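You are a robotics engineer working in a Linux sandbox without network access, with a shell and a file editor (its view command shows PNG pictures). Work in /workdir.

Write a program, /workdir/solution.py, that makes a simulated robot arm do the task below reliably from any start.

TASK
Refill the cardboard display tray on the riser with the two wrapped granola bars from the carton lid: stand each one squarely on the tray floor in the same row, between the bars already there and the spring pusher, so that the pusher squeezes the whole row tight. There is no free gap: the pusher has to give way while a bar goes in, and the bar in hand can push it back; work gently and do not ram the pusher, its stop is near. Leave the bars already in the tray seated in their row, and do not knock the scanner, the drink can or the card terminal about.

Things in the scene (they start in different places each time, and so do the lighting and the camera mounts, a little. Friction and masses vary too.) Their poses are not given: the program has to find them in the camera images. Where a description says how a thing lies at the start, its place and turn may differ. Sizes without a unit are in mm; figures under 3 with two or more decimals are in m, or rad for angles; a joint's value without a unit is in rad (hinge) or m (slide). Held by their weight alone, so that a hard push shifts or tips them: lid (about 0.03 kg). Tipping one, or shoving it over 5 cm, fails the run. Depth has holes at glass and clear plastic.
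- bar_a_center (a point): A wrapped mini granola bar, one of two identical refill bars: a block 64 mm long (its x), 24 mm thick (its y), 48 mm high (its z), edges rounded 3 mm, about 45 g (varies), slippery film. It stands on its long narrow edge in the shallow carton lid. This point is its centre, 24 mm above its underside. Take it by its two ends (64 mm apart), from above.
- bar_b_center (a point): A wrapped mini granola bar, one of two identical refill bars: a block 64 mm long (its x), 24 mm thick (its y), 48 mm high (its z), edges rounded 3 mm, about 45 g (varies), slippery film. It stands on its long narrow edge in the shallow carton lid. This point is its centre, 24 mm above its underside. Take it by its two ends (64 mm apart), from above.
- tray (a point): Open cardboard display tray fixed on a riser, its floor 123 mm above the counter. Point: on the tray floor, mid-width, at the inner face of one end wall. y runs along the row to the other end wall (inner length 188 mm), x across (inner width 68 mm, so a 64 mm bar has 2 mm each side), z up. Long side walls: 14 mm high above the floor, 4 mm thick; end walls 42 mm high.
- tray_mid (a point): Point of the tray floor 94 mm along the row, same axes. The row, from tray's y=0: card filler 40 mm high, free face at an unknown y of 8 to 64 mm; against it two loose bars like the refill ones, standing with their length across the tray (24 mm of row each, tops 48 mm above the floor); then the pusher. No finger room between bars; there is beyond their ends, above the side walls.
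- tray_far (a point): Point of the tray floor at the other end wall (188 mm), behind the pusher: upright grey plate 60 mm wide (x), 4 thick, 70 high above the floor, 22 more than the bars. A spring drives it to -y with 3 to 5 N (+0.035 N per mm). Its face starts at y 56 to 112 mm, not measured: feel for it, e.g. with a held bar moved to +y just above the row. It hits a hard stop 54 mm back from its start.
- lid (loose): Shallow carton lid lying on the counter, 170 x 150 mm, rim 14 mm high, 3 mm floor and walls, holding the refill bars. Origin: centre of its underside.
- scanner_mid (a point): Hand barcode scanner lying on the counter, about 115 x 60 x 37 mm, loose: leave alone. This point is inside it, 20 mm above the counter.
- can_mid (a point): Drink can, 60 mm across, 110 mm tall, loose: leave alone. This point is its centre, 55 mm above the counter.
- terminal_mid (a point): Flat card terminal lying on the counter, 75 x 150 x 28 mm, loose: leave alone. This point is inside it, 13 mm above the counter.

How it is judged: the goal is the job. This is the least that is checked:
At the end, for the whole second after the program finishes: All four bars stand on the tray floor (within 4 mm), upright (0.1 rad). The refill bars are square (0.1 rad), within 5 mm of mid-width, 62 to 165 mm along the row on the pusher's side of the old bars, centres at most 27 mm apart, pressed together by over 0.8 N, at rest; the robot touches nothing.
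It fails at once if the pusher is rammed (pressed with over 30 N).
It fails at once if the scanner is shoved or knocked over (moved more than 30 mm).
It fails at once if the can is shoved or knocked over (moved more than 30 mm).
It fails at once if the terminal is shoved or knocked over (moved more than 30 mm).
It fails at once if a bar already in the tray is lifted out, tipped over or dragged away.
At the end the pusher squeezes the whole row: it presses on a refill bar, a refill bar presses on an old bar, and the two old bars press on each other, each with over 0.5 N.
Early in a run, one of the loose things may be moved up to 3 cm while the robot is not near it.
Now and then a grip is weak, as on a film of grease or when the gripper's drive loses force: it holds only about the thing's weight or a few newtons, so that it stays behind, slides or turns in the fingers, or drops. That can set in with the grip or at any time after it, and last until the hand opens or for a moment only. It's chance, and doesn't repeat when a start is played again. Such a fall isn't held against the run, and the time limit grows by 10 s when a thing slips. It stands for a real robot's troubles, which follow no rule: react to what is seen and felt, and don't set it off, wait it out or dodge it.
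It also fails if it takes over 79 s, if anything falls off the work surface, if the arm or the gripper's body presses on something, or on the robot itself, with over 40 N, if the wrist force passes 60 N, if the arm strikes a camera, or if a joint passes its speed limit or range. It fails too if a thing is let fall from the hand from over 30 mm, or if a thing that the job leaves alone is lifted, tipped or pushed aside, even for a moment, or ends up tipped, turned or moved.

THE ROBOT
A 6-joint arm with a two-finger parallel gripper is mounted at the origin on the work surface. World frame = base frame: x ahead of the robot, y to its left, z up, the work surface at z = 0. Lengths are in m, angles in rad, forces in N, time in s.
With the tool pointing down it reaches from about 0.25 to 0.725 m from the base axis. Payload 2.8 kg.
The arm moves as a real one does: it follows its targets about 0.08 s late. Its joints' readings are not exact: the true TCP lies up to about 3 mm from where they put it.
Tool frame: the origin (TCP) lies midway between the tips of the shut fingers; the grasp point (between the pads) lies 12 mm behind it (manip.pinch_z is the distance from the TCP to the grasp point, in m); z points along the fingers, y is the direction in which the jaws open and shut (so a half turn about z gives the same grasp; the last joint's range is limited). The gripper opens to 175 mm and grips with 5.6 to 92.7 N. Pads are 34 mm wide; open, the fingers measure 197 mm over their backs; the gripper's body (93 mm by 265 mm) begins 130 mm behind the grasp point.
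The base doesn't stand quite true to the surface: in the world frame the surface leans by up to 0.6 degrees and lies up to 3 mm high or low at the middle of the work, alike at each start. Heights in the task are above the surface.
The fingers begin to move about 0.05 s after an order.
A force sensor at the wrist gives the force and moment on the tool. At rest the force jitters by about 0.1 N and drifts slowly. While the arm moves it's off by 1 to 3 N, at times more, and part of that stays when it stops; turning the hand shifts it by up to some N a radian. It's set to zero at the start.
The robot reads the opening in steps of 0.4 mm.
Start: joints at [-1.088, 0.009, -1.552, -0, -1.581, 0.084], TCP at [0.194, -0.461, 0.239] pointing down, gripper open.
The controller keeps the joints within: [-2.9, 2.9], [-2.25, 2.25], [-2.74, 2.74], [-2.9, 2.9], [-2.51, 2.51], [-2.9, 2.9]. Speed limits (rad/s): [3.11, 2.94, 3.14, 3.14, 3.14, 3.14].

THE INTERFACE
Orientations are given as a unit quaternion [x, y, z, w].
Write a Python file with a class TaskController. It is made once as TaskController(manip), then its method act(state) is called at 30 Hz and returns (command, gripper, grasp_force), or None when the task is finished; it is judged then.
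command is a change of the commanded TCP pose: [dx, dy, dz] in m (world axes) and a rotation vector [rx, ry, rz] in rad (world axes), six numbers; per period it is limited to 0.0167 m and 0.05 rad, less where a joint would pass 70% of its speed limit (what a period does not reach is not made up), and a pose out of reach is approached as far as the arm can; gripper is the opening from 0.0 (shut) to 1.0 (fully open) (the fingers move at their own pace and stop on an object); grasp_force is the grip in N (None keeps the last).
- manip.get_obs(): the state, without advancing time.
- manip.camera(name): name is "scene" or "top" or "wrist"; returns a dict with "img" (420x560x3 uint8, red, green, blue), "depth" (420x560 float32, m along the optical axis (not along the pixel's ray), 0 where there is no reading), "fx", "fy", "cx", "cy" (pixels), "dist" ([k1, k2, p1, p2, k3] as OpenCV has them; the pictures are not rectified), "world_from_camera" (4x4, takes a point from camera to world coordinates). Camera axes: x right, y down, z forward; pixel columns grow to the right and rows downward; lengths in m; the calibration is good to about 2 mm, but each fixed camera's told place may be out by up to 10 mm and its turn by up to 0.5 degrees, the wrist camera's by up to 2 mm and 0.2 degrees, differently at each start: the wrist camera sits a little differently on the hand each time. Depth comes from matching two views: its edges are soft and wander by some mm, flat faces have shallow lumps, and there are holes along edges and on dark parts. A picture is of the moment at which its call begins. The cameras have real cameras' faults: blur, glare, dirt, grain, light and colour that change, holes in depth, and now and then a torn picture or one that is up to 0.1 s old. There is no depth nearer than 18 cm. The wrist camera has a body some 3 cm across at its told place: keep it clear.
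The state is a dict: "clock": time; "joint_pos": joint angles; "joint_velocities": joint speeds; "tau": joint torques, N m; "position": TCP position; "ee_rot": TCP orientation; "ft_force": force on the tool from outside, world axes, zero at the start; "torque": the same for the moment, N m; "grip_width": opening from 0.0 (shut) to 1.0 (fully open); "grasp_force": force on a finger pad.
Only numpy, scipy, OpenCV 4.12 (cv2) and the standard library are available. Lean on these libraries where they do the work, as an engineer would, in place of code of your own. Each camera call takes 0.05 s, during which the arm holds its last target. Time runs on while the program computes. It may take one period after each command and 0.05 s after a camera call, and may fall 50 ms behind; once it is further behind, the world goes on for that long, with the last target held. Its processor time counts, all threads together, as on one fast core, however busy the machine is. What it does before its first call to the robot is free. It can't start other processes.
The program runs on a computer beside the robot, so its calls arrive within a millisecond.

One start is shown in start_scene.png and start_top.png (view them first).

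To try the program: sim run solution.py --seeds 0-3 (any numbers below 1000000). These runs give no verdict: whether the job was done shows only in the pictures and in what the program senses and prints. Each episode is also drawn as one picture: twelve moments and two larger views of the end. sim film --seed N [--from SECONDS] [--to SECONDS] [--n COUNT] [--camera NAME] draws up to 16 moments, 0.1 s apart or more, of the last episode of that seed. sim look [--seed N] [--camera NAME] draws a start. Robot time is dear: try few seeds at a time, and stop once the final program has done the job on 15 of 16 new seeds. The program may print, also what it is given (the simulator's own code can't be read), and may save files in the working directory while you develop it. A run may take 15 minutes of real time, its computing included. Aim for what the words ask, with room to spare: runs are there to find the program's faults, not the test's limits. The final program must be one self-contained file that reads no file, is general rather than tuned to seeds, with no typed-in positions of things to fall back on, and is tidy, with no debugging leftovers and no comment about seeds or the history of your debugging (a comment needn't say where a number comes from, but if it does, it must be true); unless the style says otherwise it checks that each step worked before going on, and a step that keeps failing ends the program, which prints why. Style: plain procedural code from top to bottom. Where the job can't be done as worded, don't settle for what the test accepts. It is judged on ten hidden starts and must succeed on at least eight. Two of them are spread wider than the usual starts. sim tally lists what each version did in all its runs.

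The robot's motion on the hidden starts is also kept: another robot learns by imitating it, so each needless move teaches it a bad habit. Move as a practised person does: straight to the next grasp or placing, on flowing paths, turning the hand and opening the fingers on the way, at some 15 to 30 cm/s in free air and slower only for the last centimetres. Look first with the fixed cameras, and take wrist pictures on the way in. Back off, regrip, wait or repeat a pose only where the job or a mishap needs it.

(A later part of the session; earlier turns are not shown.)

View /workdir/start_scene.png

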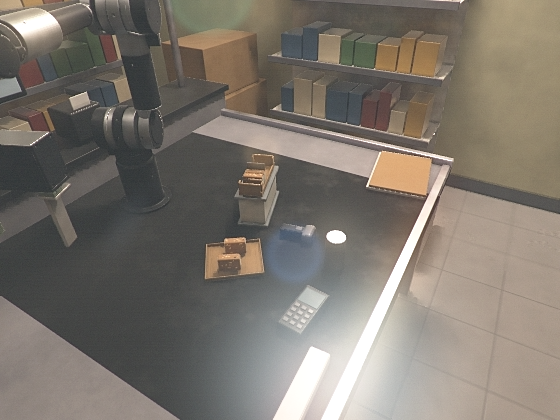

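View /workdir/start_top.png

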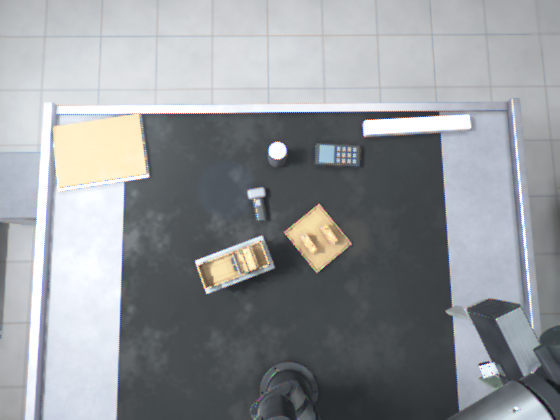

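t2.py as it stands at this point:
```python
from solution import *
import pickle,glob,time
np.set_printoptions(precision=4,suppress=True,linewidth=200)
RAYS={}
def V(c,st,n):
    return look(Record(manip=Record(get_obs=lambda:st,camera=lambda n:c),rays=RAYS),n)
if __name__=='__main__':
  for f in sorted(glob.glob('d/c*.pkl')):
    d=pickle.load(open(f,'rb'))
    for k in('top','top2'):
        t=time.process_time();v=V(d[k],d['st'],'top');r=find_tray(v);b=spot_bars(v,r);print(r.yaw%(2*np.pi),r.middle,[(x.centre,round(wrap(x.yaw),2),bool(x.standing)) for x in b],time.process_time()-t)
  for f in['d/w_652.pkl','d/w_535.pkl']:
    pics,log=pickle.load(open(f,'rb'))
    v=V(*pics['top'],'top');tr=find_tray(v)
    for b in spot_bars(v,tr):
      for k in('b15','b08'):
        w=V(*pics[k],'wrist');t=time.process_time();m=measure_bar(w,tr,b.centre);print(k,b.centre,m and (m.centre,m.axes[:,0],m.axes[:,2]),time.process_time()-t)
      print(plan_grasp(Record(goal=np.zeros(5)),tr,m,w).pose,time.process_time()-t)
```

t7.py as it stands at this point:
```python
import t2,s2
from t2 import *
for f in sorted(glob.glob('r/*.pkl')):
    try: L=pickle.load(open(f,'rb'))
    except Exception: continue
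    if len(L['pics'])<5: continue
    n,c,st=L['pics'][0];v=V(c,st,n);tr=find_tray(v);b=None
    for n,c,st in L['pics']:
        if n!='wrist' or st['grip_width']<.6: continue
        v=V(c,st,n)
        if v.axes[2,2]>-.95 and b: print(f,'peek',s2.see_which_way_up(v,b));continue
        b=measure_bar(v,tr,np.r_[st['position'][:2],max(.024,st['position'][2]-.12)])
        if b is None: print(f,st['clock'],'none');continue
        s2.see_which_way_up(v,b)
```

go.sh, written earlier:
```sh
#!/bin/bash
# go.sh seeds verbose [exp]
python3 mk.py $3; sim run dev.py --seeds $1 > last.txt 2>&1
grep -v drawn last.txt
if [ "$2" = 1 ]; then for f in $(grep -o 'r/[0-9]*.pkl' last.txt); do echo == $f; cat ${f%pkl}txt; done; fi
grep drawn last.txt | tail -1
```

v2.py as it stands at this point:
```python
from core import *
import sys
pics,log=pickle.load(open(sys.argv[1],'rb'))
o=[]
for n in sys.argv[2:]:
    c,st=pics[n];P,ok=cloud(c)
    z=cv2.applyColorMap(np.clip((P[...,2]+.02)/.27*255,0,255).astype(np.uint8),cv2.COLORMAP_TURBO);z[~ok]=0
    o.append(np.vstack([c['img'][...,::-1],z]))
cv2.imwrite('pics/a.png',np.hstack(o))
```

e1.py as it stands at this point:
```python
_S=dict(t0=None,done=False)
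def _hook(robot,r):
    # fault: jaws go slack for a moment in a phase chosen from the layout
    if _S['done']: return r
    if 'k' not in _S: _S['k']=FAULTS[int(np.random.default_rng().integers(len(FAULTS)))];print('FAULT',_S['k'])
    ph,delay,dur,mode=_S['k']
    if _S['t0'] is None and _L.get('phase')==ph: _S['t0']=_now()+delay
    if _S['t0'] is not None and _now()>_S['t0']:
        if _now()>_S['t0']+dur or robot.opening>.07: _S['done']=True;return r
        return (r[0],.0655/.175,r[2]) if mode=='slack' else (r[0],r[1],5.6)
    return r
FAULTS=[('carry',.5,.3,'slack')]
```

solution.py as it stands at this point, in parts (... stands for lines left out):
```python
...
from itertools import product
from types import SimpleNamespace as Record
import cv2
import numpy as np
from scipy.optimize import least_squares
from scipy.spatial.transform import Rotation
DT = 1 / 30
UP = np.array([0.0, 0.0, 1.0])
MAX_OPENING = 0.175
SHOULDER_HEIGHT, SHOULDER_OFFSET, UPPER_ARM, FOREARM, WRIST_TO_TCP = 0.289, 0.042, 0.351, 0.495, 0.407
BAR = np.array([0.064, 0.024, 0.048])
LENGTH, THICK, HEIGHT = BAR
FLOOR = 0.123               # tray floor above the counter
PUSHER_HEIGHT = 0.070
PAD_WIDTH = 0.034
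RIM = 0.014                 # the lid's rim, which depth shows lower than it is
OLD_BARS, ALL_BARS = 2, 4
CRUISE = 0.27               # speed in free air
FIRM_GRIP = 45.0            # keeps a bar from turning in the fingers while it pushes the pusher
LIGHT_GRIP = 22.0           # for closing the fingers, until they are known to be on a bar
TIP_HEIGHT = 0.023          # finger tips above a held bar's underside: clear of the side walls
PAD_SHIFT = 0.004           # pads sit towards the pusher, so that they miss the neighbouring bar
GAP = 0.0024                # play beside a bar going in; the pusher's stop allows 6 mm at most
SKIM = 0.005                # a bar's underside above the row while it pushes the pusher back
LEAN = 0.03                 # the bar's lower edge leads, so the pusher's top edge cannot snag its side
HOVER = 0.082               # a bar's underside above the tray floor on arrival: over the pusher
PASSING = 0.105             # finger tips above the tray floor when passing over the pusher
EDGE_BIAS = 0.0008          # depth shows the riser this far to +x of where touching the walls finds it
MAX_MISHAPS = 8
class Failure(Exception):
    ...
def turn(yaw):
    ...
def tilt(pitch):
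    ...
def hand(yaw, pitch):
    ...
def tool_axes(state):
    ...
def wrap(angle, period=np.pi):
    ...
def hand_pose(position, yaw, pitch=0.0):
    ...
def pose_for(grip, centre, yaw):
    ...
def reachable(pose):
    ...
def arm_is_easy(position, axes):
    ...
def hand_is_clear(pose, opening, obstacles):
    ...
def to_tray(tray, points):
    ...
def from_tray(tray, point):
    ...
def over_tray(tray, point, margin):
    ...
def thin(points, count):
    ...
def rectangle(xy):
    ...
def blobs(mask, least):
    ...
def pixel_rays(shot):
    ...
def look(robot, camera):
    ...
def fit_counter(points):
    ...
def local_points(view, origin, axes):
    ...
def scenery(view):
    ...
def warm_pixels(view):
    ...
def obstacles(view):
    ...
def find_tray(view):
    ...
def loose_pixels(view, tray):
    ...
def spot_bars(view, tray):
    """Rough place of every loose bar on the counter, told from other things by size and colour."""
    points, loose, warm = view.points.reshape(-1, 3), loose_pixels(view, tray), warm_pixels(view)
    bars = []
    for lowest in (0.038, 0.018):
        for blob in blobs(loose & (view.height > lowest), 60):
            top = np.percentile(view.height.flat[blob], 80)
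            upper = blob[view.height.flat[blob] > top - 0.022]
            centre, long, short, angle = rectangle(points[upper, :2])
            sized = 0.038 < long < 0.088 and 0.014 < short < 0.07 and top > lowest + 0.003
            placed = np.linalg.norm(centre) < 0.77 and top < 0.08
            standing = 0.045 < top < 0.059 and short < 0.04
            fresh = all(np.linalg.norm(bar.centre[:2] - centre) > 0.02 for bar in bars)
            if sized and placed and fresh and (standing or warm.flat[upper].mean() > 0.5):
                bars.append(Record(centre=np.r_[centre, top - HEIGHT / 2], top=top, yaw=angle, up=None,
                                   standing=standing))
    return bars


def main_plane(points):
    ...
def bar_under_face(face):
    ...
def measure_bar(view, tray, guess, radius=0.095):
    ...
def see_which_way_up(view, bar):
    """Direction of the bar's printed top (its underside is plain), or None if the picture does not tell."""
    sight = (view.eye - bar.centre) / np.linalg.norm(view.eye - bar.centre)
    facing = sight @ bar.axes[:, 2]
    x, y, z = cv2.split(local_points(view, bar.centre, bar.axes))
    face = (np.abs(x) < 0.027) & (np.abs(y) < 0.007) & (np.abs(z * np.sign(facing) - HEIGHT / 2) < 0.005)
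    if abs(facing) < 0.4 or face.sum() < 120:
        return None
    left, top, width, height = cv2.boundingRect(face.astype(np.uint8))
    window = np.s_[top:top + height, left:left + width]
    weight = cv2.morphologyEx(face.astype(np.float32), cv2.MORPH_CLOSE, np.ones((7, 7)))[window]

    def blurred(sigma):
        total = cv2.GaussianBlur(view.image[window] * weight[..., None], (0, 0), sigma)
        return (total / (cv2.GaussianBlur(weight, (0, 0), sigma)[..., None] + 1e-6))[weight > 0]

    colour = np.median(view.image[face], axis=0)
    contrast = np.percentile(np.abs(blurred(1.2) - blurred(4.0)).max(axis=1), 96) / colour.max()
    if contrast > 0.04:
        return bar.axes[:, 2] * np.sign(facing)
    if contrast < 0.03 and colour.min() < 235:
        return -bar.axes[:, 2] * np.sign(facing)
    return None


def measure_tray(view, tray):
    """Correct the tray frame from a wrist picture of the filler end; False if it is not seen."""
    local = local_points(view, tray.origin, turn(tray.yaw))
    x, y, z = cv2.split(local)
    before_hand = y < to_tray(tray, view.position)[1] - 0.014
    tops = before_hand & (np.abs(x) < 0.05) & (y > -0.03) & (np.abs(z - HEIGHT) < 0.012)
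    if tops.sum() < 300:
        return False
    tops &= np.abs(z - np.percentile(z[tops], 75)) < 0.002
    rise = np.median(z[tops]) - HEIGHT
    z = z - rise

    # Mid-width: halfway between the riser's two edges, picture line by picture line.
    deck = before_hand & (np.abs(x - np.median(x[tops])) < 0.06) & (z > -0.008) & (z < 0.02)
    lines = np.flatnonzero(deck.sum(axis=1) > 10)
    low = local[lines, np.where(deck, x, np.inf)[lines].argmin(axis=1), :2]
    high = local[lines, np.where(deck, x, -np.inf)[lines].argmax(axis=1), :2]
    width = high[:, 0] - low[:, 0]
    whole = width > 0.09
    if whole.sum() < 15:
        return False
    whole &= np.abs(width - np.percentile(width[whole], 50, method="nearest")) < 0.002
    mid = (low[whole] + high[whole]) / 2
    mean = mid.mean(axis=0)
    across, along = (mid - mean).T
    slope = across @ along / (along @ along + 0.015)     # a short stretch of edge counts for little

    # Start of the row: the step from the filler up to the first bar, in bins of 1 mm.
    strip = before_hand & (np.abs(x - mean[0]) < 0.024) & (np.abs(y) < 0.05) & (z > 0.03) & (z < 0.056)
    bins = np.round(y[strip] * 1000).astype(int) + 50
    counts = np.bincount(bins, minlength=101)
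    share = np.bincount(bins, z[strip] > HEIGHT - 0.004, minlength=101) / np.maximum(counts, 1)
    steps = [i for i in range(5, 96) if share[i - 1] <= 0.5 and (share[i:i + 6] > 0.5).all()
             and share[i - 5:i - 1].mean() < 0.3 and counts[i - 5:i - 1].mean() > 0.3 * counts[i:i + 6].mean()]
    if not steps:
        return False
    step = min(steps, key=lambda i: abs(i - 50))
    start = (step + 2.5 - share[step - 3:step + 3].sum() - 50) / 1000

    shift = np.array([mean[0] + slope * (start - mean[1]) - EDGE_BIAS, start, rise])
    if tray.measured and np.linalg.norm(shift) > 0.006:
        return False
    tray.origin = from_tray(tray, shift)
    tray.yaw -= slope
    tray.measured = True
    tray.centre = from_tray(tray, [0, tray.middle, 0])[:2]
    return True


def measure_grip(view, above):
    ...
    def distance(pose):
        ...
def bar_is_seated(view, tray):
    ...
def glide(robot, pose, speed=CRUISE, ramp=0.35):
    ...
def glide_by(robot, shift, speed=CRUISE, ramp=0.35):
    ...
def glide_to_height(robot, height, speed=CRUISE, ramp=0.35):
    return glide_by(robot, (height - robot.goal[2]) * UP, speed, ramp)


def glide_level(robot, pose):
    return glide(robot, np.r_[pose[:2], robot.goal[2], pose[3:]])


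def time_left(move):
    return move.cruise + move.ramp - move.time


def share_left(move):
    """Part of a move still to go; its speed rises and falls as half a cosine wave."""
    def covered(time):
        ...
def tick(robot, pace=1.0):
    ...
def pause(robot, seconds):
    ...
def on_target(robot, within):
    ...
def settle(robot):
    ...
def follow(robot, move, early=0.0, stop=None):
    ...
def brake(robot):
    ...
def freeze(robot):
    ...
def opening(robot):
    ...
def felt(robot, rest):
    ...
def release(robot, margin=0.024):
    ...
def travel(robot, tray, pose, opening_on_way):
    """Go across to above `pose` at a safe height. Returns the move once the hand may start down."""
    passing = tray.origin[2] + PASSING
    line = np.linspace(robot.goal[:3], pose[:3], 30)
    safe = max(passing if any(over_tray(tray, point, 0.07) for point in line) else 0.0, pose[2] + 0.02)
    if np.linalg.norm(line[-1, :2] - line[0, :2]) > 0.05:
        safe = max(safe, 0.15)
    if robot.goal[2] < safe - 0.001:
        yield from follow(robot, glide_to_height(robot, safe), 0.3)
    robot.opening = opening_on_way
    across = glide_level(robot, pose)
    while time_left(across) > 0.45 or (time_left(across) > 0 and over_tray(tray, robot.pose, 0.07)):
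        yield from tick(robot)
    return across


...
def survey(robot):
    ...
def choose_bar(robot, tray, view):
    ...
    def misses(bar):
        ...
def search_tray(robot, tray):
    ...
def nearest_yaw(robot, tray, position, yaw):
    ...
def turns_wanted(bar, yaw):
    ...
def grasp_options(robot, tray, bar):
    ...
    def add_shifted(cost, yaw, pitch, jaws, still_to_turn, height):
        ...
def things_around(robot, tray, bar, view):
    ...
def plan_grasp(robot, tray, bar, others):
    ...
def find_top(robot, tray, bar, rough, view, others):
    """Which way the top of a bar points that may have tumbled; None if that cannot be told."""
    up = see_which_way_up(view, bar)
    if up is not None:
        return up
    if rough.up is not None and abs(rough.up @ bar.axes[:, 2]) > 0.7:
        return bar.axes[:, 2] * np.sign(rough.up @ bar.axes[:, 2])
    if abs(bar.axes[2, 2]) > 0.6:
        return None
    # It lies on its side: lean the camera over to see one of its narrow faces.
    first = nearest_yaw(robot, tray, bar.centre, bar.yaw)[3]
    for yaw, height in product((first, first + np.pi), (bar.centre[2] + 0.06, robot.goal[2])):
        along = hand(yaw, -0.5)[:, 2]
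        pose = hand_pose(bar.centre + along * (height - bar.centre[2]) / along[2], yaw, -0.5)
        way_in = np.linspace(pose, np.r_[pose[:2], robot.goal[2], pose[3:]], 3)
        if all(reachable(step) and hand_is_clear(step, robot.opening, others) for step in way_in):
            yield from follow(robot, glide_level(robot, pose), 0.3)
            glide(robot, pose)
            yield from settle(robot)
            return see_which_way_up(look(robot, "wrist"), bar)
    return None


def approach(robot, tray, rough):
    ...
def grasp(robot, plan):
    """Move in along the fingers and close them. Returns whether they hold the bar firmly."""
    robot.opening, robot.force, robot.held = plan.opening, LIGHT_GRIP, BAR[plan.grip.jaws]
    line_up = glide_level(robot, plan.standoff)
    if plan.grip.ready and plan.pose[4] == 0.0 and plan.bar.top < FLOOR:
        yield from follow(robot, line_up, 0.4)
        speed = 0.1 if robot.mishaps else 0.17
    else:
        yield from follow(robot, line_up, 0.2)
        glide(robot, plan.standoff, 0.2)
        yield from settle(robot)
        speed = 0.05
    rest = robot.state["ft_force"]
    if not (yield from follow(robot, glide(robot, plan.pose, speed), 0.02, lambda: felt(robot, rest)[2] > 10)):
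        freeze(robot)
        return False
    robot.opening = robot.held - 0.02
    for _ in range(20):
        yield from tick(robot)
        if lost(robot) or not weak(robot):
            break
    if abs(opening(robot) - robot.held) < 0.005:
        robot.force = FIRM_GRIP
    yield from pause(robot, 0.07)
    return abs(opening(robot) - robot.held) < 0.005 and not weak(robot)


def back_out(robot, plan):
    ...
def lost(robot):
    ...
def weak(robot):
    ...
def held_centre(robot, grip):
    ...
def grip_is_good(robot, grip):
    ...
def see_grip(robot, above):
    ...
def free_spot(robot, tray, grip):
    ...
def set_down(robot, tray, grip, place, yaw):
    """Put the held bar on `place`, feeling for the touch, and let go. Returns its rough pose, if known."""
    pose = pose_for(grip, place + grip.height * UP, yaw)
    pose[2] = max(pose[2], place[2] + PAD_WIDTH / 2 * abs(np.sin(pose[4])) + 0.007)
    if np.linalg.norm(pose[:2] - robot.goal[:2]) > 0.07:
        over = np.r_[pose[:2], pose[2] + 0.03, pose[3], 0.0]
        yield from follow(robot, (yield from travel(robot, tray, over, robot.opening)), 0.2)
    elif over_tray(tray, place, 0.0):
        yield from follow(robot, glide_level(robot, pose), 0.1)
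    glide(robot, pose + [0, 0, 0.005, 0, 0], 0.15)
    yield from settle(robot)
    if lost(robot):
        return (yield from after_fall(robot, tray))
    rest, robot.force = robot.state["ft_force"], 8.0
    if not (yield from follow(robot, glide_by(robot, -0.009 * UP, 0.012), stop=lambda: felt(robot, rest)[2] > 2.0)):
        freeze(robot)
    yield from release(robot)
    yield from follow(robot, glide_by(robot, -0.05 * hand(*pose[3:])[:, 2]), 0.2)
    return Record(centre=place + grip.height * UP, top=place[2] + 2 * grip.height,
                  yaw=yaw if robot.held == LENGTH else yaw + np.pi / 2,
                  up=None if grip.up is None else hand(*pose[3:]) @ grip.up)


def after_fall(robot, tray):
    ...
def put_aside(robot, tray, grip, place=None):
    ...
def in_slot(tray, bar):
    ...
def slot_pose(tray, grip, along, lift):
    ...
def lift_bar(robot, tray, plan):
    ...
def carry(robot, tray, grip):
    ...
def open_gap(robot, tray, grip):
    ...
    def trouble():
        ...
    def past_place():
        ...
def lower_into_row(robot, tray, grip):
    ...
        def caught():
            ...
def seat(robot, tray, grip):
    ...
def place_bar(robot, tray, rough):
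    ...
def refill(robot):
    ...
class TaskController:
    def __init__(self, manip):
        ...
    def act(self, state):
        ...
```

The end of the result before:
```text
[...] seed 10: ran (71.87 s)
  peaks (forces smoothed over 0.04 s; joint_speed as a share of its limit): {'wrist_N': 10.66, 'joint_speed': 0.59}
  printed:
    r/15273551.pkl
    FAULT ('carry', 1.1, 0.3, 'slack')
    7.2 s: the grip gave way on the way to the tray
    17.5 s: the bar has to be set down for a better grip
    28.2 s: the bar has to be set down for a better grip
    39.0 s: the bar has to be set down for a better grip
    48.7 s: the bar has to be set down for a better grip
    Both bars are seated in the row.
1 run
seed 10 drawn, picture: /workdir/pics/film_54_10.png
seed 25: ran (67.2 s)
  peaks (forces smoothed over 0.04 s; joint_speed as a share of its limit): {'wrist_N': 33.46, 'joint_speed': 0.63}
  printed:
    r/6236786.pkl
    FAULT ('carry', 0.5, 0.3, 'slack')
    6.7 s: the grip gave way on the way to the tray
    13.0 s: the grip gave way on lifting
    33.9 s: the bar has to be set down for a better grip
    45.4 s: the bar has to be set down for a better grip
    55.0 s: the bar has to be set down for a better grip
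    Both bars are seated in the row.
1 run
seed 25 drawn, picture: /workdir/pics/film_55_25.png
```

```bash
cd /workdir; for f in 15273551 6236786; do awk '$1>6&&$1<60' r/$f.txt | grep -E "measure_bar|which|plan_|lift_bar \{|< set" | cut -c1-190; echo; done; python3 - <<'E'
from t2 import *
import solution
L=pickle.load(open('r/4301361.pkl','rb'));n,c,st=L['pics'][0];tr=find_tray(V(c,st,n))
for n,c,st in L['pics']:
    if n=='top' and 21<st['clock']<25:
        v=V(c,st,n)
        for lo in(.038,.018):
            for b in blobs(loose_pixels(v,tr)&(v.height>lo),20):
                ce,l,s,a=rectangle(v.points.reshape(-1,3)[b,:2])
                if np.linalg.norm(ce-[.28,-.35])<.04: print(st['clock'],lo,len(b),l,s,np.percentile(v.height.flat[b],80),warm_pixels(v).flat[b].mean())
L=pickle.load(open('r/6236786.pkl','rb'))
i=np.argmax([np.linalg.norm(s['ft_force']) for s,_,_ in L['log']]);print(L['log'][i][0]['clock'],L['log'][i][0]['ft_force'],L['log'][i][2])
E
```

```text
6.85 measure_bar None  12ms
7.00 measure_bar None  16ms
8.93 measure_bar {centre=[ 0.5352 -0.0044  0.0219] top=0.0491 bottom=-0.0053 yaw=0.3236}  12ms
9.02 see_which_way_up [ 0.1775 -0.6055  0.7758]  0ms
9.02 plan_grasp {pose=[ 0.5352 -0.0044  0.0159  0.3236  0.    ] grip={ready=0.0 jaws=0.0 pitch=-0.6825 centre=[ 0.     0.    -0.006] up=[ 0.6305  0.0242 -0.7758]} opening=0.09}  3ms
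17.48 < set_down {centre=[ 0.4998 -0.1013  0.0189] top=0.0429 yaw=0.2 up=[-0.0237 -0.0048  0.9997]} F [ 0.9 -0.7 -0.3]
19.05 measure_bar {centre=[ 0.5073 -0.1118  0.0071] top=0.0191 bottom=-0.0049 yaw=0.2228}  12ms
19.13 see_which_way_up None  1ms
20.53 see_which_way_up [ 0.2209 -0.9753 -0.    ]  4ms
20.53 plan_grasp {pose=[ 0.5067 -0.109   0.0082  0.2228 -0.5   ] grip={ready=0.0 jaws=0.0 pitch=-1.0708 centre=[ 0.003  -0.     -0.0004] up=[ 0.8776 -0.     -0.4794]} opening=0.09}  4ms
28.22 < set_down {centre=[ 0.4998 -0.1013  0.0219] top=0.0459 yaw=2.5416 up=[-0.  0.  1.]} F [ 0.3 -0.5  0.6]
30.28 measure_bar {centre=[ 0.492  -0.1018  0.0193] top=0.0433 bottom=-0.0047 yaw=2.5261}  12ms
30.37 see_which_way_up [-0. -0. -1.]  2ms
30.37 plan_grasp {pose=[ 0.4904 -0.1042  0.0141  2.5261 -0.5   ] grip={ready=0.0 jaws=0.0 pitch=-1.0708 centre=[-0.    -0.    -0.006] up=[0.4794 0.     0.8776]} opening=0.09}  3ms
38.97 < set_down {centre=[ 0.3726 -0.1153  0.0094] top=0.0214 yaw=2.4416 up=[ 0.6442  0.7648 -0.    ]} F [-0.4  1.9  0.3]
41.03 measure_bar {centre=[ 0.3663 -0.1143  0.0073] top=0.0193 bottom=-0.0047 yaw=2.417}  7ms
41.12 see_which_way_up None  1ms
41.12 plan_grasp {pose=[ 0.3644 -0.1164  0.0082  2.417  -0.5   ] grip={ready=0.0 jaws=0.0 pitch=-1.0708 centre=[ 0.0029 -0.     -0.0006] up=[ 0.8776  0.     -0.4794]} opening=0.09}  4ms
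48.72 < set_down {centre=[ 0.3726 -0.1153  0.0213] top=0.0453 yaw=2.4416 up=[ 0. -0.  1.]} F [ 0.7 -1.  -1.3]
50.78 measure_bar {centre=[ 0.3662 -0.114   0.0196] top=0.0436 bottom=-0.0044 yaw=2.4463}  11ms
50.87 see_which_way_up [0. 0. 1.]  0ms
50.87 plan_grasp {pose=[ 0.3636 -0.1171  0.0186  2.4463 -0.    ] grip={ready=1.0 jaws=0.0 pitch=0.0 centre=[ 0.004 -0.    -0.001] up=[ 0.  0. -1.]} opening=0.09}  3ms
53.22 < lift_bar {centre=[ 0.0031 -0.0024 -0.001 ] pitch=0.0} True F [ 1.2 -0.8 -0.6]

6.42 measure_bar None  11ms
6.57 measure_bar None  16ms
8.90 measure_bar {centre=[ 0.5721 -0.2947  0.025 ] top=0.049 bottom=0.001 yaw=0.0775}  8ms
8.98 see_which_way_up [0. 0. 1.]  0ms
8.98 plan_grasp {pose=[ 0.5718 -0.2907  0.024   0.0775 -0.    ] grip={ready=1.0 jaws=0.0 pitch=0.0 centre=[ 0.004  0.    -0.001] up=[ 0.  0. -1.]} opening=0.09}  8ms
11.05 < lift_bar {centre=[ 0.0043 -0.0025 -0.0012] pitch=0.0} False F [-0.1 -0.5  1. ]
12.97 < set_down {centre=[ 0.5721 -0.2947  0.025 ] top=0.049 yaw=0.0775} F [-1.2  0.1 -1.7]
13.70 measure_bar {centre=[ 0.5738 -0.2947  0.025 ] top=0.049 bottom=0.001 yaw=0.0725}  11ms
13.78 see_which_way_up [0. 0. 1.]  3ms
13.78 plan_grasp {pose=[ 0.5735 -0.2907  0.024   0.0725 -0.    ] grip={ready=1.0 jaws=0.0 pitch=0.0 centre=[ 0.004  0.    -0.001] up=[ 0.  0. -1.]} opening=0.09}  3ms
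16.07 < lift_bar {centre=[ 0.0038 -0.0022 -0.0012] pitch=0.0} True F [-1.2 -0.1  0.4]
25.35 measure_bar {centre=[ 0.2278 -0.0168  0.029 ] top=0.061 bottom=-0.003 yaw=1.9997}  7ms
25.43 see_which_way_up None  0ms
27.17 see_which_way_up [0.9094 0.4158 0.    ]  3ms
27.17 plan_grasp {pose=[ 0.2348 -0.0137  0.026   1.9997 -0.5   ] grip={ready=0.0 jaws=1.0 pitch=-1.0708 centre=[-0.0082 -0.      0.001 ] up=[ 0.8776  0.     -0.4794]} opening=0.05}  19ms
33.85 < set_down {centre=[ 0.2896 -0.1582  0.0215] top=0.0455 yaw=3.8124 up=[ 0. -0.  1.]} F [-0.6  0.2  1.1]
36.78 measure_bar {centre=[ 0.2897 -0.1551  0.021 ] top=0.045 bottom=-0.003 yaw=0.6875}  8ms
36.87 see_which_way_up [-0. -0. -1.]  0ms
36.87 plan_grasp {pose=[ 0.2879 -0.1529  0.0157  0.6875 -0.5   ] grip={ready=0.0 jaws=0.0 pitch=-1.0708 centre=[ 0.     0.    -0.006] up=[0.4794 0.     0.8776]} opening=0.09}  8ms
45.37 < set_down {centre=[ 0.2896 -0.1582  0.0112] top=0.0232 yaw=2.2416 up=[ 0.7833  0.6216 -0.    ]} F [-0.8  0.2  0.4]
47.43 measure_bar {centre=[ 0.2835 -0.1583  0.0094] top=0.0214 bottom=-0.0026 yaw=2.3007}  11ms
47.52 see_which_way_up None  0ms
47.52 plan_grasp {pose=[ 0.2813 -0.1602  0.0095  2.3007 -0.5   ] grip={ready=0.0 jaws=0.0 pitch=-1.0708 centre=[ 0.0026 -0.     -0.0012] up=[ 0.8776  0.     -0.4794]} opening=0.09}  6ms
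55.05 < set_down {centre=[ 0.3423 -0.187   0.0221] top=0.0461 yaw=2.2416 up=[ 0. -0.  1.]} F [ 0.6 -0.5  0.5]
57.08 measure_bar {centre=[ 0.3382 -0.1837  0.0216] top=0.0456 bottom=-0.0024 yaw=2.2479}  8ms
57.17 see_which_way_up [0. 0. 1.]  1ms
57.17 plan_grasp {pose=[ 0.3351 -0.1862  0.0206  2.2479 -0.    ] grip={ready=1.0 jaws=0.0 pitch=0.0 centre=[ 0.004 -0.    -0.001] up=[ 0.  0. -1.]} opening=0.09}  4ms
59.48 < lift_bar {centre=[ 0.003  -0.0025 -0.0006] pitch=0.0} True F [ 0.4 -0.6 -0.8]

21.9333 0.038 149 0.051616199493408205 0.032069221496582034 0.0639238 0.44966442953020136
21.9333 0.018 202 0.05970886993408203 0.04500867080688477 0.0628078 0.5594059405940595
22.0167 0.038 138 0.05194656753540039 0.03226536178588867 0.062151637 0.4492753623188406
22.0167 0.018 188 0.057316715240478516 0.04266519546508789 0.06137195 0.5372340425531915
35.25 [ -4.7693 -38.4438   5.6985] approach
```

```bash
cd /workdir; cat > t10.py <<'E'
from t2 import *
tiles=[]
for f in sorted(glob.glob('r/*.pkl')):
    try: L=pickle.load(open(f,'rb'))
    except Exception: continue
    if len(L['pics'])<5: continue
    n,c,st=L['pics'][0];v=V(c,st,n);tr=find_tray(v);b=None
    for n,c,st in L['pics']:
        if n!='wrist' or st['grip_width']<.6: continue
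        v=V(c,st,n)
        if v.axes[2,2]>-.95 and b:
            sight=(v.eye-b.centre)/np.linalg.norm(v.eye-b.centre);sg=np.sign(sight@b.axes[:,2])
            x,y,z=cv2.split(local_points(v,b.centre,b.axes))
            face=(np.abs(x)<.027)&(np.abs(y)<.007)&(np.abs(z*sg-.024)<.005)
            if not face.any(): continue
            r,cc=np.nonzero(face);r0,c0=int(r.mean()),int(cc.mean())
            a=v.image[...,::-1].copy();a2=a.copy();a2[face,0]=255
            t=cv2.resize(np.vstack([k[r0-35:r0+35,c0-50:c0+50] for k in(a,a2)]),None,fx=3,fy=3,interpolation=cv2.INTER_NEAREST)
            u=see_which_way_up(v,b)
            cv2.putText(t,'%s %s %.0f'%(None if u is None else ('print' if u@sight>0 else 'plain'),f[2:-4],st['clock']),(2,14),0,.5,(0,0,255),2);tiles.append(t);continue
        b=measure_bar(v,tr,np.r_[st['position'][:2],.024]) or measure_bar(v,tr,np.r_[st['position'][:2],.16])
while len(tiles)%6: tiles.append(tiles[0]*0)
cv2.imwrite('pics/a.png',np.vstack([np.hstack(tiles[i:i+6]) for i in range(0,len(tiles),6)]))
E
python3 t10.py
```

View /workdir/pics/a.png

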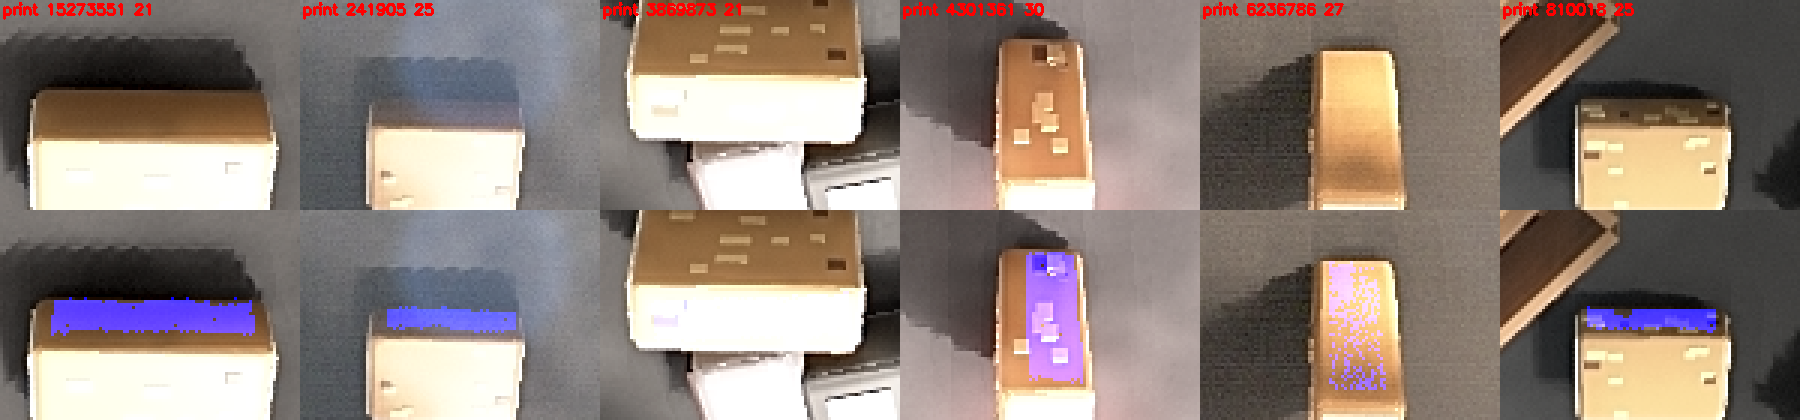

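```bash
cd /workdir; python3 - <<'E'
s=open('solution.py').read()
def rep(a,b):
    global s
    assert s.count(a)==1,(s.count(a),a)
    s=s.replace(a,b)
rep(s[s.index("    face = (np.abs(x) < 0.027)"):s.index("def measure_tray")],'''    face = (np.abs(x) < 0.027) & (np.abs(y) < 0.006) & (np.abs(z * np.sign(facing) - HEIGHT / 2) < 0.005)
    if abs(facing) < 0.4 or face.sum() < 120:
        return None
    # Print shows as colour that changes unevenly along the bar; shading changes smoothly.
    colours = cv2.GaussianBlur(view.image, (0, 0), 1.0)[face].astype(float)
    u, v = x[face] / 0.027, y[face] / 0.006
    smooth = np.column_stack([u ** i * v ** j for i in range(4) for j in range(4)])
    uneven = colours - smooth @ np.linalg.lstsq(smooth, colours, rcond=None)[0]
    colour = np.median(colours, axis=0)
    contrast = np.percentile(np.abs(uneven).max(axis=1), 95) / colour.max()
    if contrast > 0.06:
        return bar.axes[:, 2] * np.sign(facing)
    if contrast < 0.045 and colour.min() < 235:
        return -bar.axes[:, 2] * np.sign(facing)
    return None


''')
rep("warm.flat[upper].mean() > 0.5","warm.flat[upper].mean() > 0.3")
rep('''def time_left(move):''','''def swing(robot, pose):
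    """Start a level move to above `pose`. A large turn is made upright: a leaning hand would sweep wide."""
    if abs(pose[3] - robot.goal[3]) > 0.5:
        if abs(robot.goal[4]) > 0.1:
            upright = np.r_[robot.goal[:2], max(robot.goal[2], 0.12), robot.goal[3], 0.0]
            yield from follow(robot, glide(robot, upright), 0.35)
        if abs(pose[4]) > 0.1:
            yield from follow(robot, glide_level(robot, np.r_[pose[:4], 0.0]), 0.35)
    return glide_level(robot, pose)


def time_left(move):''')
rep("    across = glide_level(robot, pose)\n","    across = yield from swing(robot, pose)\n")
rep("            yield from follow(robot, glide_level(robot, pose), 0.3)\n","            yield from follow(robot, (yield from swing(robot, pose)), 0.3)\n")
rep("line_up = glide_level(robot, plan.standoff)","line_up = yield from swing(robot, plan.standoff)")
rep("if np.linalg.norm(pose[:2] - robot.goal[:2]) > 0.07:","if np.linalg.norm(pose[:2] - robot.goal[:2]) > 0.07 or abs(pose[3] - robot.goal[3]) > 0.5:")
rep("yield from follow(robot, (yield from travel(robot, tray, over, robot.opening)), 0.2)","yield from follow(robot, (yield from travel(robot, tray, over, robot.opening)), 0.3)")
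open('solution.py','w').write(s)
E
sed 's/^    if contrast > 0.06:/    print("%.3f %.2f %d"%(contrast,abs(facing),colour.min()),end=" | ")\n&/' solution.py > s2.py; sed -i 's/^from t2 import \*/from t2 import *\nfrom s2 import see_which_way_up/' t10.py; python3 t10.py; echo; echo tops; python3 t7.py | grep -oE "0\.[0-9]{3} [01]\.[0-9]+ [0-9]+" | sort -u | awk '{printf "%s/%s ",$1,$3}'
```

```text
0.060 0.67 39 | 0.051 0.61 108 | 0.036 0.83 250 | 0.163 0.67 93 | 0.045 0.67 131 | 0.185 0.60 41 | 
tops
0.002/255 0.003/230 0.004/198 0.004/214 0.005/207 0.006/160 0.007/186 0.008/181 0.009/255 0.010/184 0.018/255 0.021/255 0.022/198 0.022/254 0.022/253 0.031/253 0.032/245 0.036/250 0.043/131 0.044/188 0.049/241 0.060/39 0.060/247 0.063/234 0.064/226 0.064/228 0.064/233 0.065/234 0.069/216 0.071/214 0.071/222 0.071/224 0.071/221 0.072/203 0.075/215 0.076/225 0.077/216 0.077/215 0.080/214 0.081/215 0.084/219 0.086/174 0.088/187 0.088/201 0.090/179 0.090/227 0.091/204 0.091/180 0.091/207 0.094/172 0.094/195 0.098/197 0.098/194 0.099/166 0.099/182 0.100/164 0.100/169 0.100/174 0.102/197 0.102/198 0.104/171 0.106/150 0.106/198 0.106/193 0.106/183 0.107/155 0.108/214 0.109/198 0.110/167 0.111/175 0.113/166 0.114/185 0.115/176 0.115/187 0.115/198 0.116/166 0.118/174 0.119/162 0.119/164 0.120/165 0.124/163 0.125/167 0.126/146 0.126/176 0.126/197 0.126/173 0.126/152 0.126/180 0.127/158 0.127/168 0.128/159 0.128/174 0.130/190 0.131/144 0.134/150 0.136/126 0.139/156 0.139/168 0.144/142 0.145/165 0.151/120 0.158/126 0.163/93 0.166/179
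```

```bash
cd /workdir; python3 - <<'E'
s=open('solution.py').read()
a=s.index("    if contrast > 0.06:");b=s.index("def measure_tray")
s=s[:a]+'''    # Bright light washes the print out, and a face that is blown out says nothing by looking plain.
    if contrast > (0.09 if colour.min() < 150 else 0.045):
        return bar.axes[:, 2] * np.sign(facing)
    return -bar.axes[:, 2] * np.sign(facing) if colour.min() < 235 else None


'''+s[b:]
open('solution.py','w').write(s)
E
(cat e_drop.py; echo "FAULTS=[('carry',1.1,.3,'slack')]") > e1.py; ./go.sh 10 0 e1.py;(cat e_drop.py; echo "FAULTS=[('carry',.5,.3,'slack')]") > e1.py; ./go.sh 25-27 0 e1.py
```

```text
seed 10: ran (50.7 s)
  peaks (forces smoothed over 0.04 s; joint_speed as a share of its limit): {'wrist_N': 21.15, 'joint_speed': 0.4}
  printed:
    r/10322554.pkl
    FAULT ('carry', 1.1, 0.3, 'slack')
    7.2 s: the grip gave way on the way to the tray
    17.4 s: the bar has to be set down for a better grip
    29.8 s: the bar has to be set down for a better grip
    Both bars are seated in the row.
1 run
seed 10 drawn, picture: /workdir/pics/film_56_10.png
seed 25: ran (64.87 s, 0.05 s of it while the program computed)
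  peaks (forces smoothed over 0.04 s; joint_speed as a share of its limit): {'wrist_N': 24.8, 'joint_speed': 0.5}
  printed:
    r/5521962.pkl
    FAULT ('carry', 0.5, 0.3, 'slack')
    6.7 s: the grip gave way on the way to the tray
    29.5 s: the bar has to be set down for a better grip
    43.0 s: the bar has to be set down for a better grip
    52.6 s: the bar has to be set down for a better grip
    Both bars are seated in the row.
seed 26: ran (25.48 s)
  peaks (forces smoothed over 0.04 s; joint_speed as a share of its limit): {'wrist_N': 5.57, 'joint_speed': 0.33}
  printed:
    r/751895.pkl
    FAULT ('carry', 0.5, 0.3, 'slack')
    5.5 s: the grip gave way on the way to the tray
    Both bars are seated in the row.
seed 27: ran (57.33 s)
  peaks (forces smoothed over 0.04 s; joint_speed as a share of its limit): {'wrist_N': 11.4, 'joint_speed': 0.43}
  printed:
    r/1095037.pkl
    FAULT ('carry', 0.5, 0.3, 'slack')
    4.8 s: the grip gave way on lifting
    10.8 s: the grip gave way on the way to the tray
    32.2 s: the bar has to be set down for a better grip
    44.3 s: the bar has to be set down for a better grip
    Both bars are seated in the row.
3 run
seed 27 drawn, picture: /workdir/pics/film_59_27.png
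```

```bash
cd /workdir; for f in 10322554 5521962 1095037; do awk '$1>6&&$1<56' r/$f.txt | grep -E "measure_bar \{|which|plan_|< set" | cut -c1-170; python3 - <<E
import pickle,numpy as np
L=pickle.load(open('r/$f.pkl','rb'))
i=np.argmax([np.linalg.norm(s['ft_force']) for s,_,_ in L['log']]);print('PEAK',L['log'][i][0]['clock'],L['log'][i][0]['ft_force'],L['log'][i][2],L['log'][i][1])
E
done; python3 t10.py >/dev/null
```

View /workdir/pics/a.png

```text
8.93 measure_bar {centre=[ 0.5352 -0.0044  0.0219] top=0.0491 bottom=-0.0053 yaw=0.3236}  12ms
9.02 see_which_way_up [ 0.1775 -0.6055  0.7758]  2ms
9.02 plan_grasp {pose=[ 0.5352 -0.0044  0.0159  0.3236  0.    ] grip={ready=0.0 jaws=0.0 pitch=-0.6825 centre=[ 0.     0.    -0.006] up=[ 0.6305  0.0242 -0.7758]} opening
17.38 < set_down {centre=[ 0.4998 -0.1013  0.0189] top=0.0429 yaw=0.2 up=[-0.0237 -0.0048  0.9997]} F [-0.2 -0.6  1.1]
18.95 measure_bar {centre=[ 0.5063 -0.1094  0.0071] top=0.0191 bottom=-0.0049 yaw=0.2348}  11ms
19.03 see_which_way_up None  0ms
20.43 see_which_way_up [-0.2327  0.9726  0.    ]  3ms
20.43 plan_grasp {pose=[ 0.507  -0.1122  0.0082  0.2348  0.5   ] grip={ready=0.0 jaws=0.0 pitch=1.0708 centre=[-0.003   0.     -0.0004] up=[-0.8776 -0.     -0.4794]} open
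29.78 < set_down {centre=[ 0.4998 -0.1013  0.0185] top=0.0425 yaw=-0.6 up=[ 0. -0.  1.]} F [-0.7  1.1 -0. ]
31.92 measure_bar {centre=[ 0.5008 -0.1009  0.0193] top=0.0433 bottom=-0.0047 yaw=2.5433}  12ms
32.00 see_which_way_up [0. 0. 1.]  0ms
32.00 plan_grasp {pose=[ 0.503  -0.0976  0.0183 -0.5983 -0.    ] grip={ready=1.0 jaws=0.0 pitch=0.0 centre=[ 0.004 -0.    -0.001] up=[ 0.  0. -1.]} opening=0.09}  7ms
41.35 measure_bar {centre=[ 0.5162 -0.2607  0.023 ] top=0.047 bottom=-0.001 yaw=2.5118}  12ms
41.43 see_which_way_up [0. 0. 1.]  3ms
41.43 plan_grasp {pose=[ 0.5185 -0.2575  0.022  -0.6298 -0.    ] grip={ready=1.0 jaws=0.0 pitch=0.0 centre=[ 0.004 -0.    -0.001] up=[ 0.  0. -1.]} opening=0.09}  4ms
PEAK 27.8167 [-6.54987377 -6.64884349 21.29934449] set_down [ 0.49922121 -0.10221701  0.02139803 -0.6        -1.07079633]
8.90 measure_bar {centre=[ 0.5721 -0.2947  0.025 ] top=0.049 bottom=0.001 yaw=0.0775}  15ms
8.98 see_which_way_up [0. 0. 1.]  2ms
8.98 plan_grasp {pose=[ 0.5718 -0.2907  0.024   0.0775 -0.    ] grip={ready=1.0 jaws=0.0 pitch=0.0 centre=[ 0.004  0.    -0.001] up=[ 0.  0. -1.]} opening=0.09}  3ms
18.17 measure_bar {centre=[ 0.2292 -0.0178  0.029 ] top=0.061 bottom=-0.003 yaw=1.933}  11ms
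18.25 see_which_way_up None  0ms
21.22 see_which_way_up None  0ms
21.22 plan_grasp {pose=[ 0.2365 -0.0151  0.0203  1.933  -0.3   ] grip={ready=0.0 jaws=1.0 pitch=-1.2708 centre=[-0.01   0.    -0.006]} opening=0.05}  31ms
29.47 < set_down {centre=[ 0.2896 -0.1582  0.0211] top=0.0451 yaw=3.8124} F [1.1 0.6 0.4]
33.37 measure_bar {centre=[ 0.2907 -0.1547  0.021 ] top=0.045 bottom=-0.003 yaw=0.674}  12ms
33.45 see_which_way_up [-0. -0. -1.]  3ms
33.45 plan_grasp {pose=[ 0.2889 -0.1525  0.0157  0.674  -0.5   ] grip={ready=0.0 jaws=0.0 pitch=-1.0708 centre=[ 0.    -0.    -0.006] up=[0.4794 0.     0.8776]} opening=0
43.05 < set_down {centre=[ 0.2896 -0.1582  0.0112] top=0.0232 yaw=2.2416 up=[ 0.7833  0.6216 -0.    ]} F [-0.5 -0.3 -0.4]
45.12 measure_bar {centre=[ 0.2838 -0.1568  0.0095] top=0.0215 bottom=-0.0025 yaw=2.2355}  12ms
45.20 see_which_way_up None  0ms
45.20 plan_grasp {pose=[ 0.2815 -0.1586  0.0096  2.2355 -0.5   ] grip={ready=0.0 jaws=0.0 pitch=-1.0708 centre=[ 0.0026  0.     -0.0012] up=[ 0.8776  0.     -0.4794]} ope
52.63 < set_down {centre=[ 0.2896 -0.1582  0.0224] top=0.0464 yaw=2.2416 up=[0. 0. 1.]} F [-0.7 -0.6  1.5]
54.70 measure_bar {centre=[ 0.2847 -0.1556  0.0214] top=0.0454 bottom=-0.0026 yaw=2.2443}  7ms
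54.78 see_which_way_up [0. 0. 1.]  0ms
54.78 plan_grasp {pose=[ 0.2816 -0.1581  0.0204  2.2443 -0.    ] grip={ready=1.0 jaws=0.0 pitch=0.0 centre=[ 0.004 -0.    -0.001] up=[ 0.  0. -1.]} opening=0.09}  8ms
PEAK 29.0333 [-14.26016101  -9.90038697  24.14035114] set_down [ 0.29753859 -0.15340216  0.02769699  2.24159265  1.25      ]
12.73 measure_bar {centre=[ 0.5207 -0.1726  0.0222] top=0.0462 bottom=-0.0018 yaw=0.1669}  11ms
12.82 see_which_way_up [0. 0. 1.]  1ms
12.82 plan_grasp {pose=[ 0.52   -0.1687  0.0212  0.1669 -0.    ] grip={ready=1.0 jaws=0.0 pitch=0.0 centre=[ 0.004  0.    -0.001] up=[ 0.  0. -1.]} opening=0.09}  7ms
21.20 measure_bar {centre=[ 0.5352 -0.0378  0.0061] top=0.0181 bottom=-0.0059 yaw=2.5406}  7ms
21.28 see_which_way_up None  0ms
23.08 see_which_way_up [ 0.5655  0.8248 -0.    ]  4ms
23.08 plan_grasp {pose=[ 0.5365 -0.0359  0.0066 -0.601  -0.4   ] grip={ready=0.0 jaws=0.0 pitch=0.4 centre=[ 0.0024 -0.     -0.0004] up=[-0.9211 -0.      0.3894]} opening
32.20 < set_down {centre=[0.3726 0.1153 0.0073] top=0.0193 yaw=-0.1 up=[ 0.0998  0.995  -0.    ]} F [-0.4 -0.2 -1.4]
33.47 measure_bar {centre=[0.371  0.1141 0.0057] top=0.0177 bottom=-0.0063 yaw=3.0329}  12ms
33.55 see_which_way_up None  0ms
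33.55 plan_grasp {pose=[ 0.3707  0.1113  0.0082 -0.1087  0.5   ] grip={ready=0.0 jaws=0.0 pitch=1.0708 centre=[-0.0037  0.      0.0008] up=[-0.8776 -0.     -0.4794]} open
44.28 < set_down {centre=[0.3726 0.1153 0.0182] top=0.0422 yaw=3.0416 up=[-0. -0.  1.]} F [-1.7  1.4 -1.3]
46.38 measure_bar {centre=[0.3718 0.1129 0.0179] top=0.0419 bottom=-0.0061 yaw=3.0379}  12ms
46.47 see_which_way_up None  1ms
46.47 plan_grasp {pose=[ 0.3714  0.109   0.0169  3.0379 -0.    ] grip={ready=1.0 jaws=0.0 pitch=0.0 centre=[ 0.004  0.    -0.001] up=[ 0.  0. -1.]} opening=0.09}  7ms
PEAK 43.85 [-4.47254533  6.06410513 14.640824  ] set_down [ 0.3723609   0.11667336  0.0198808   3.04159265 -1.07079633]
```

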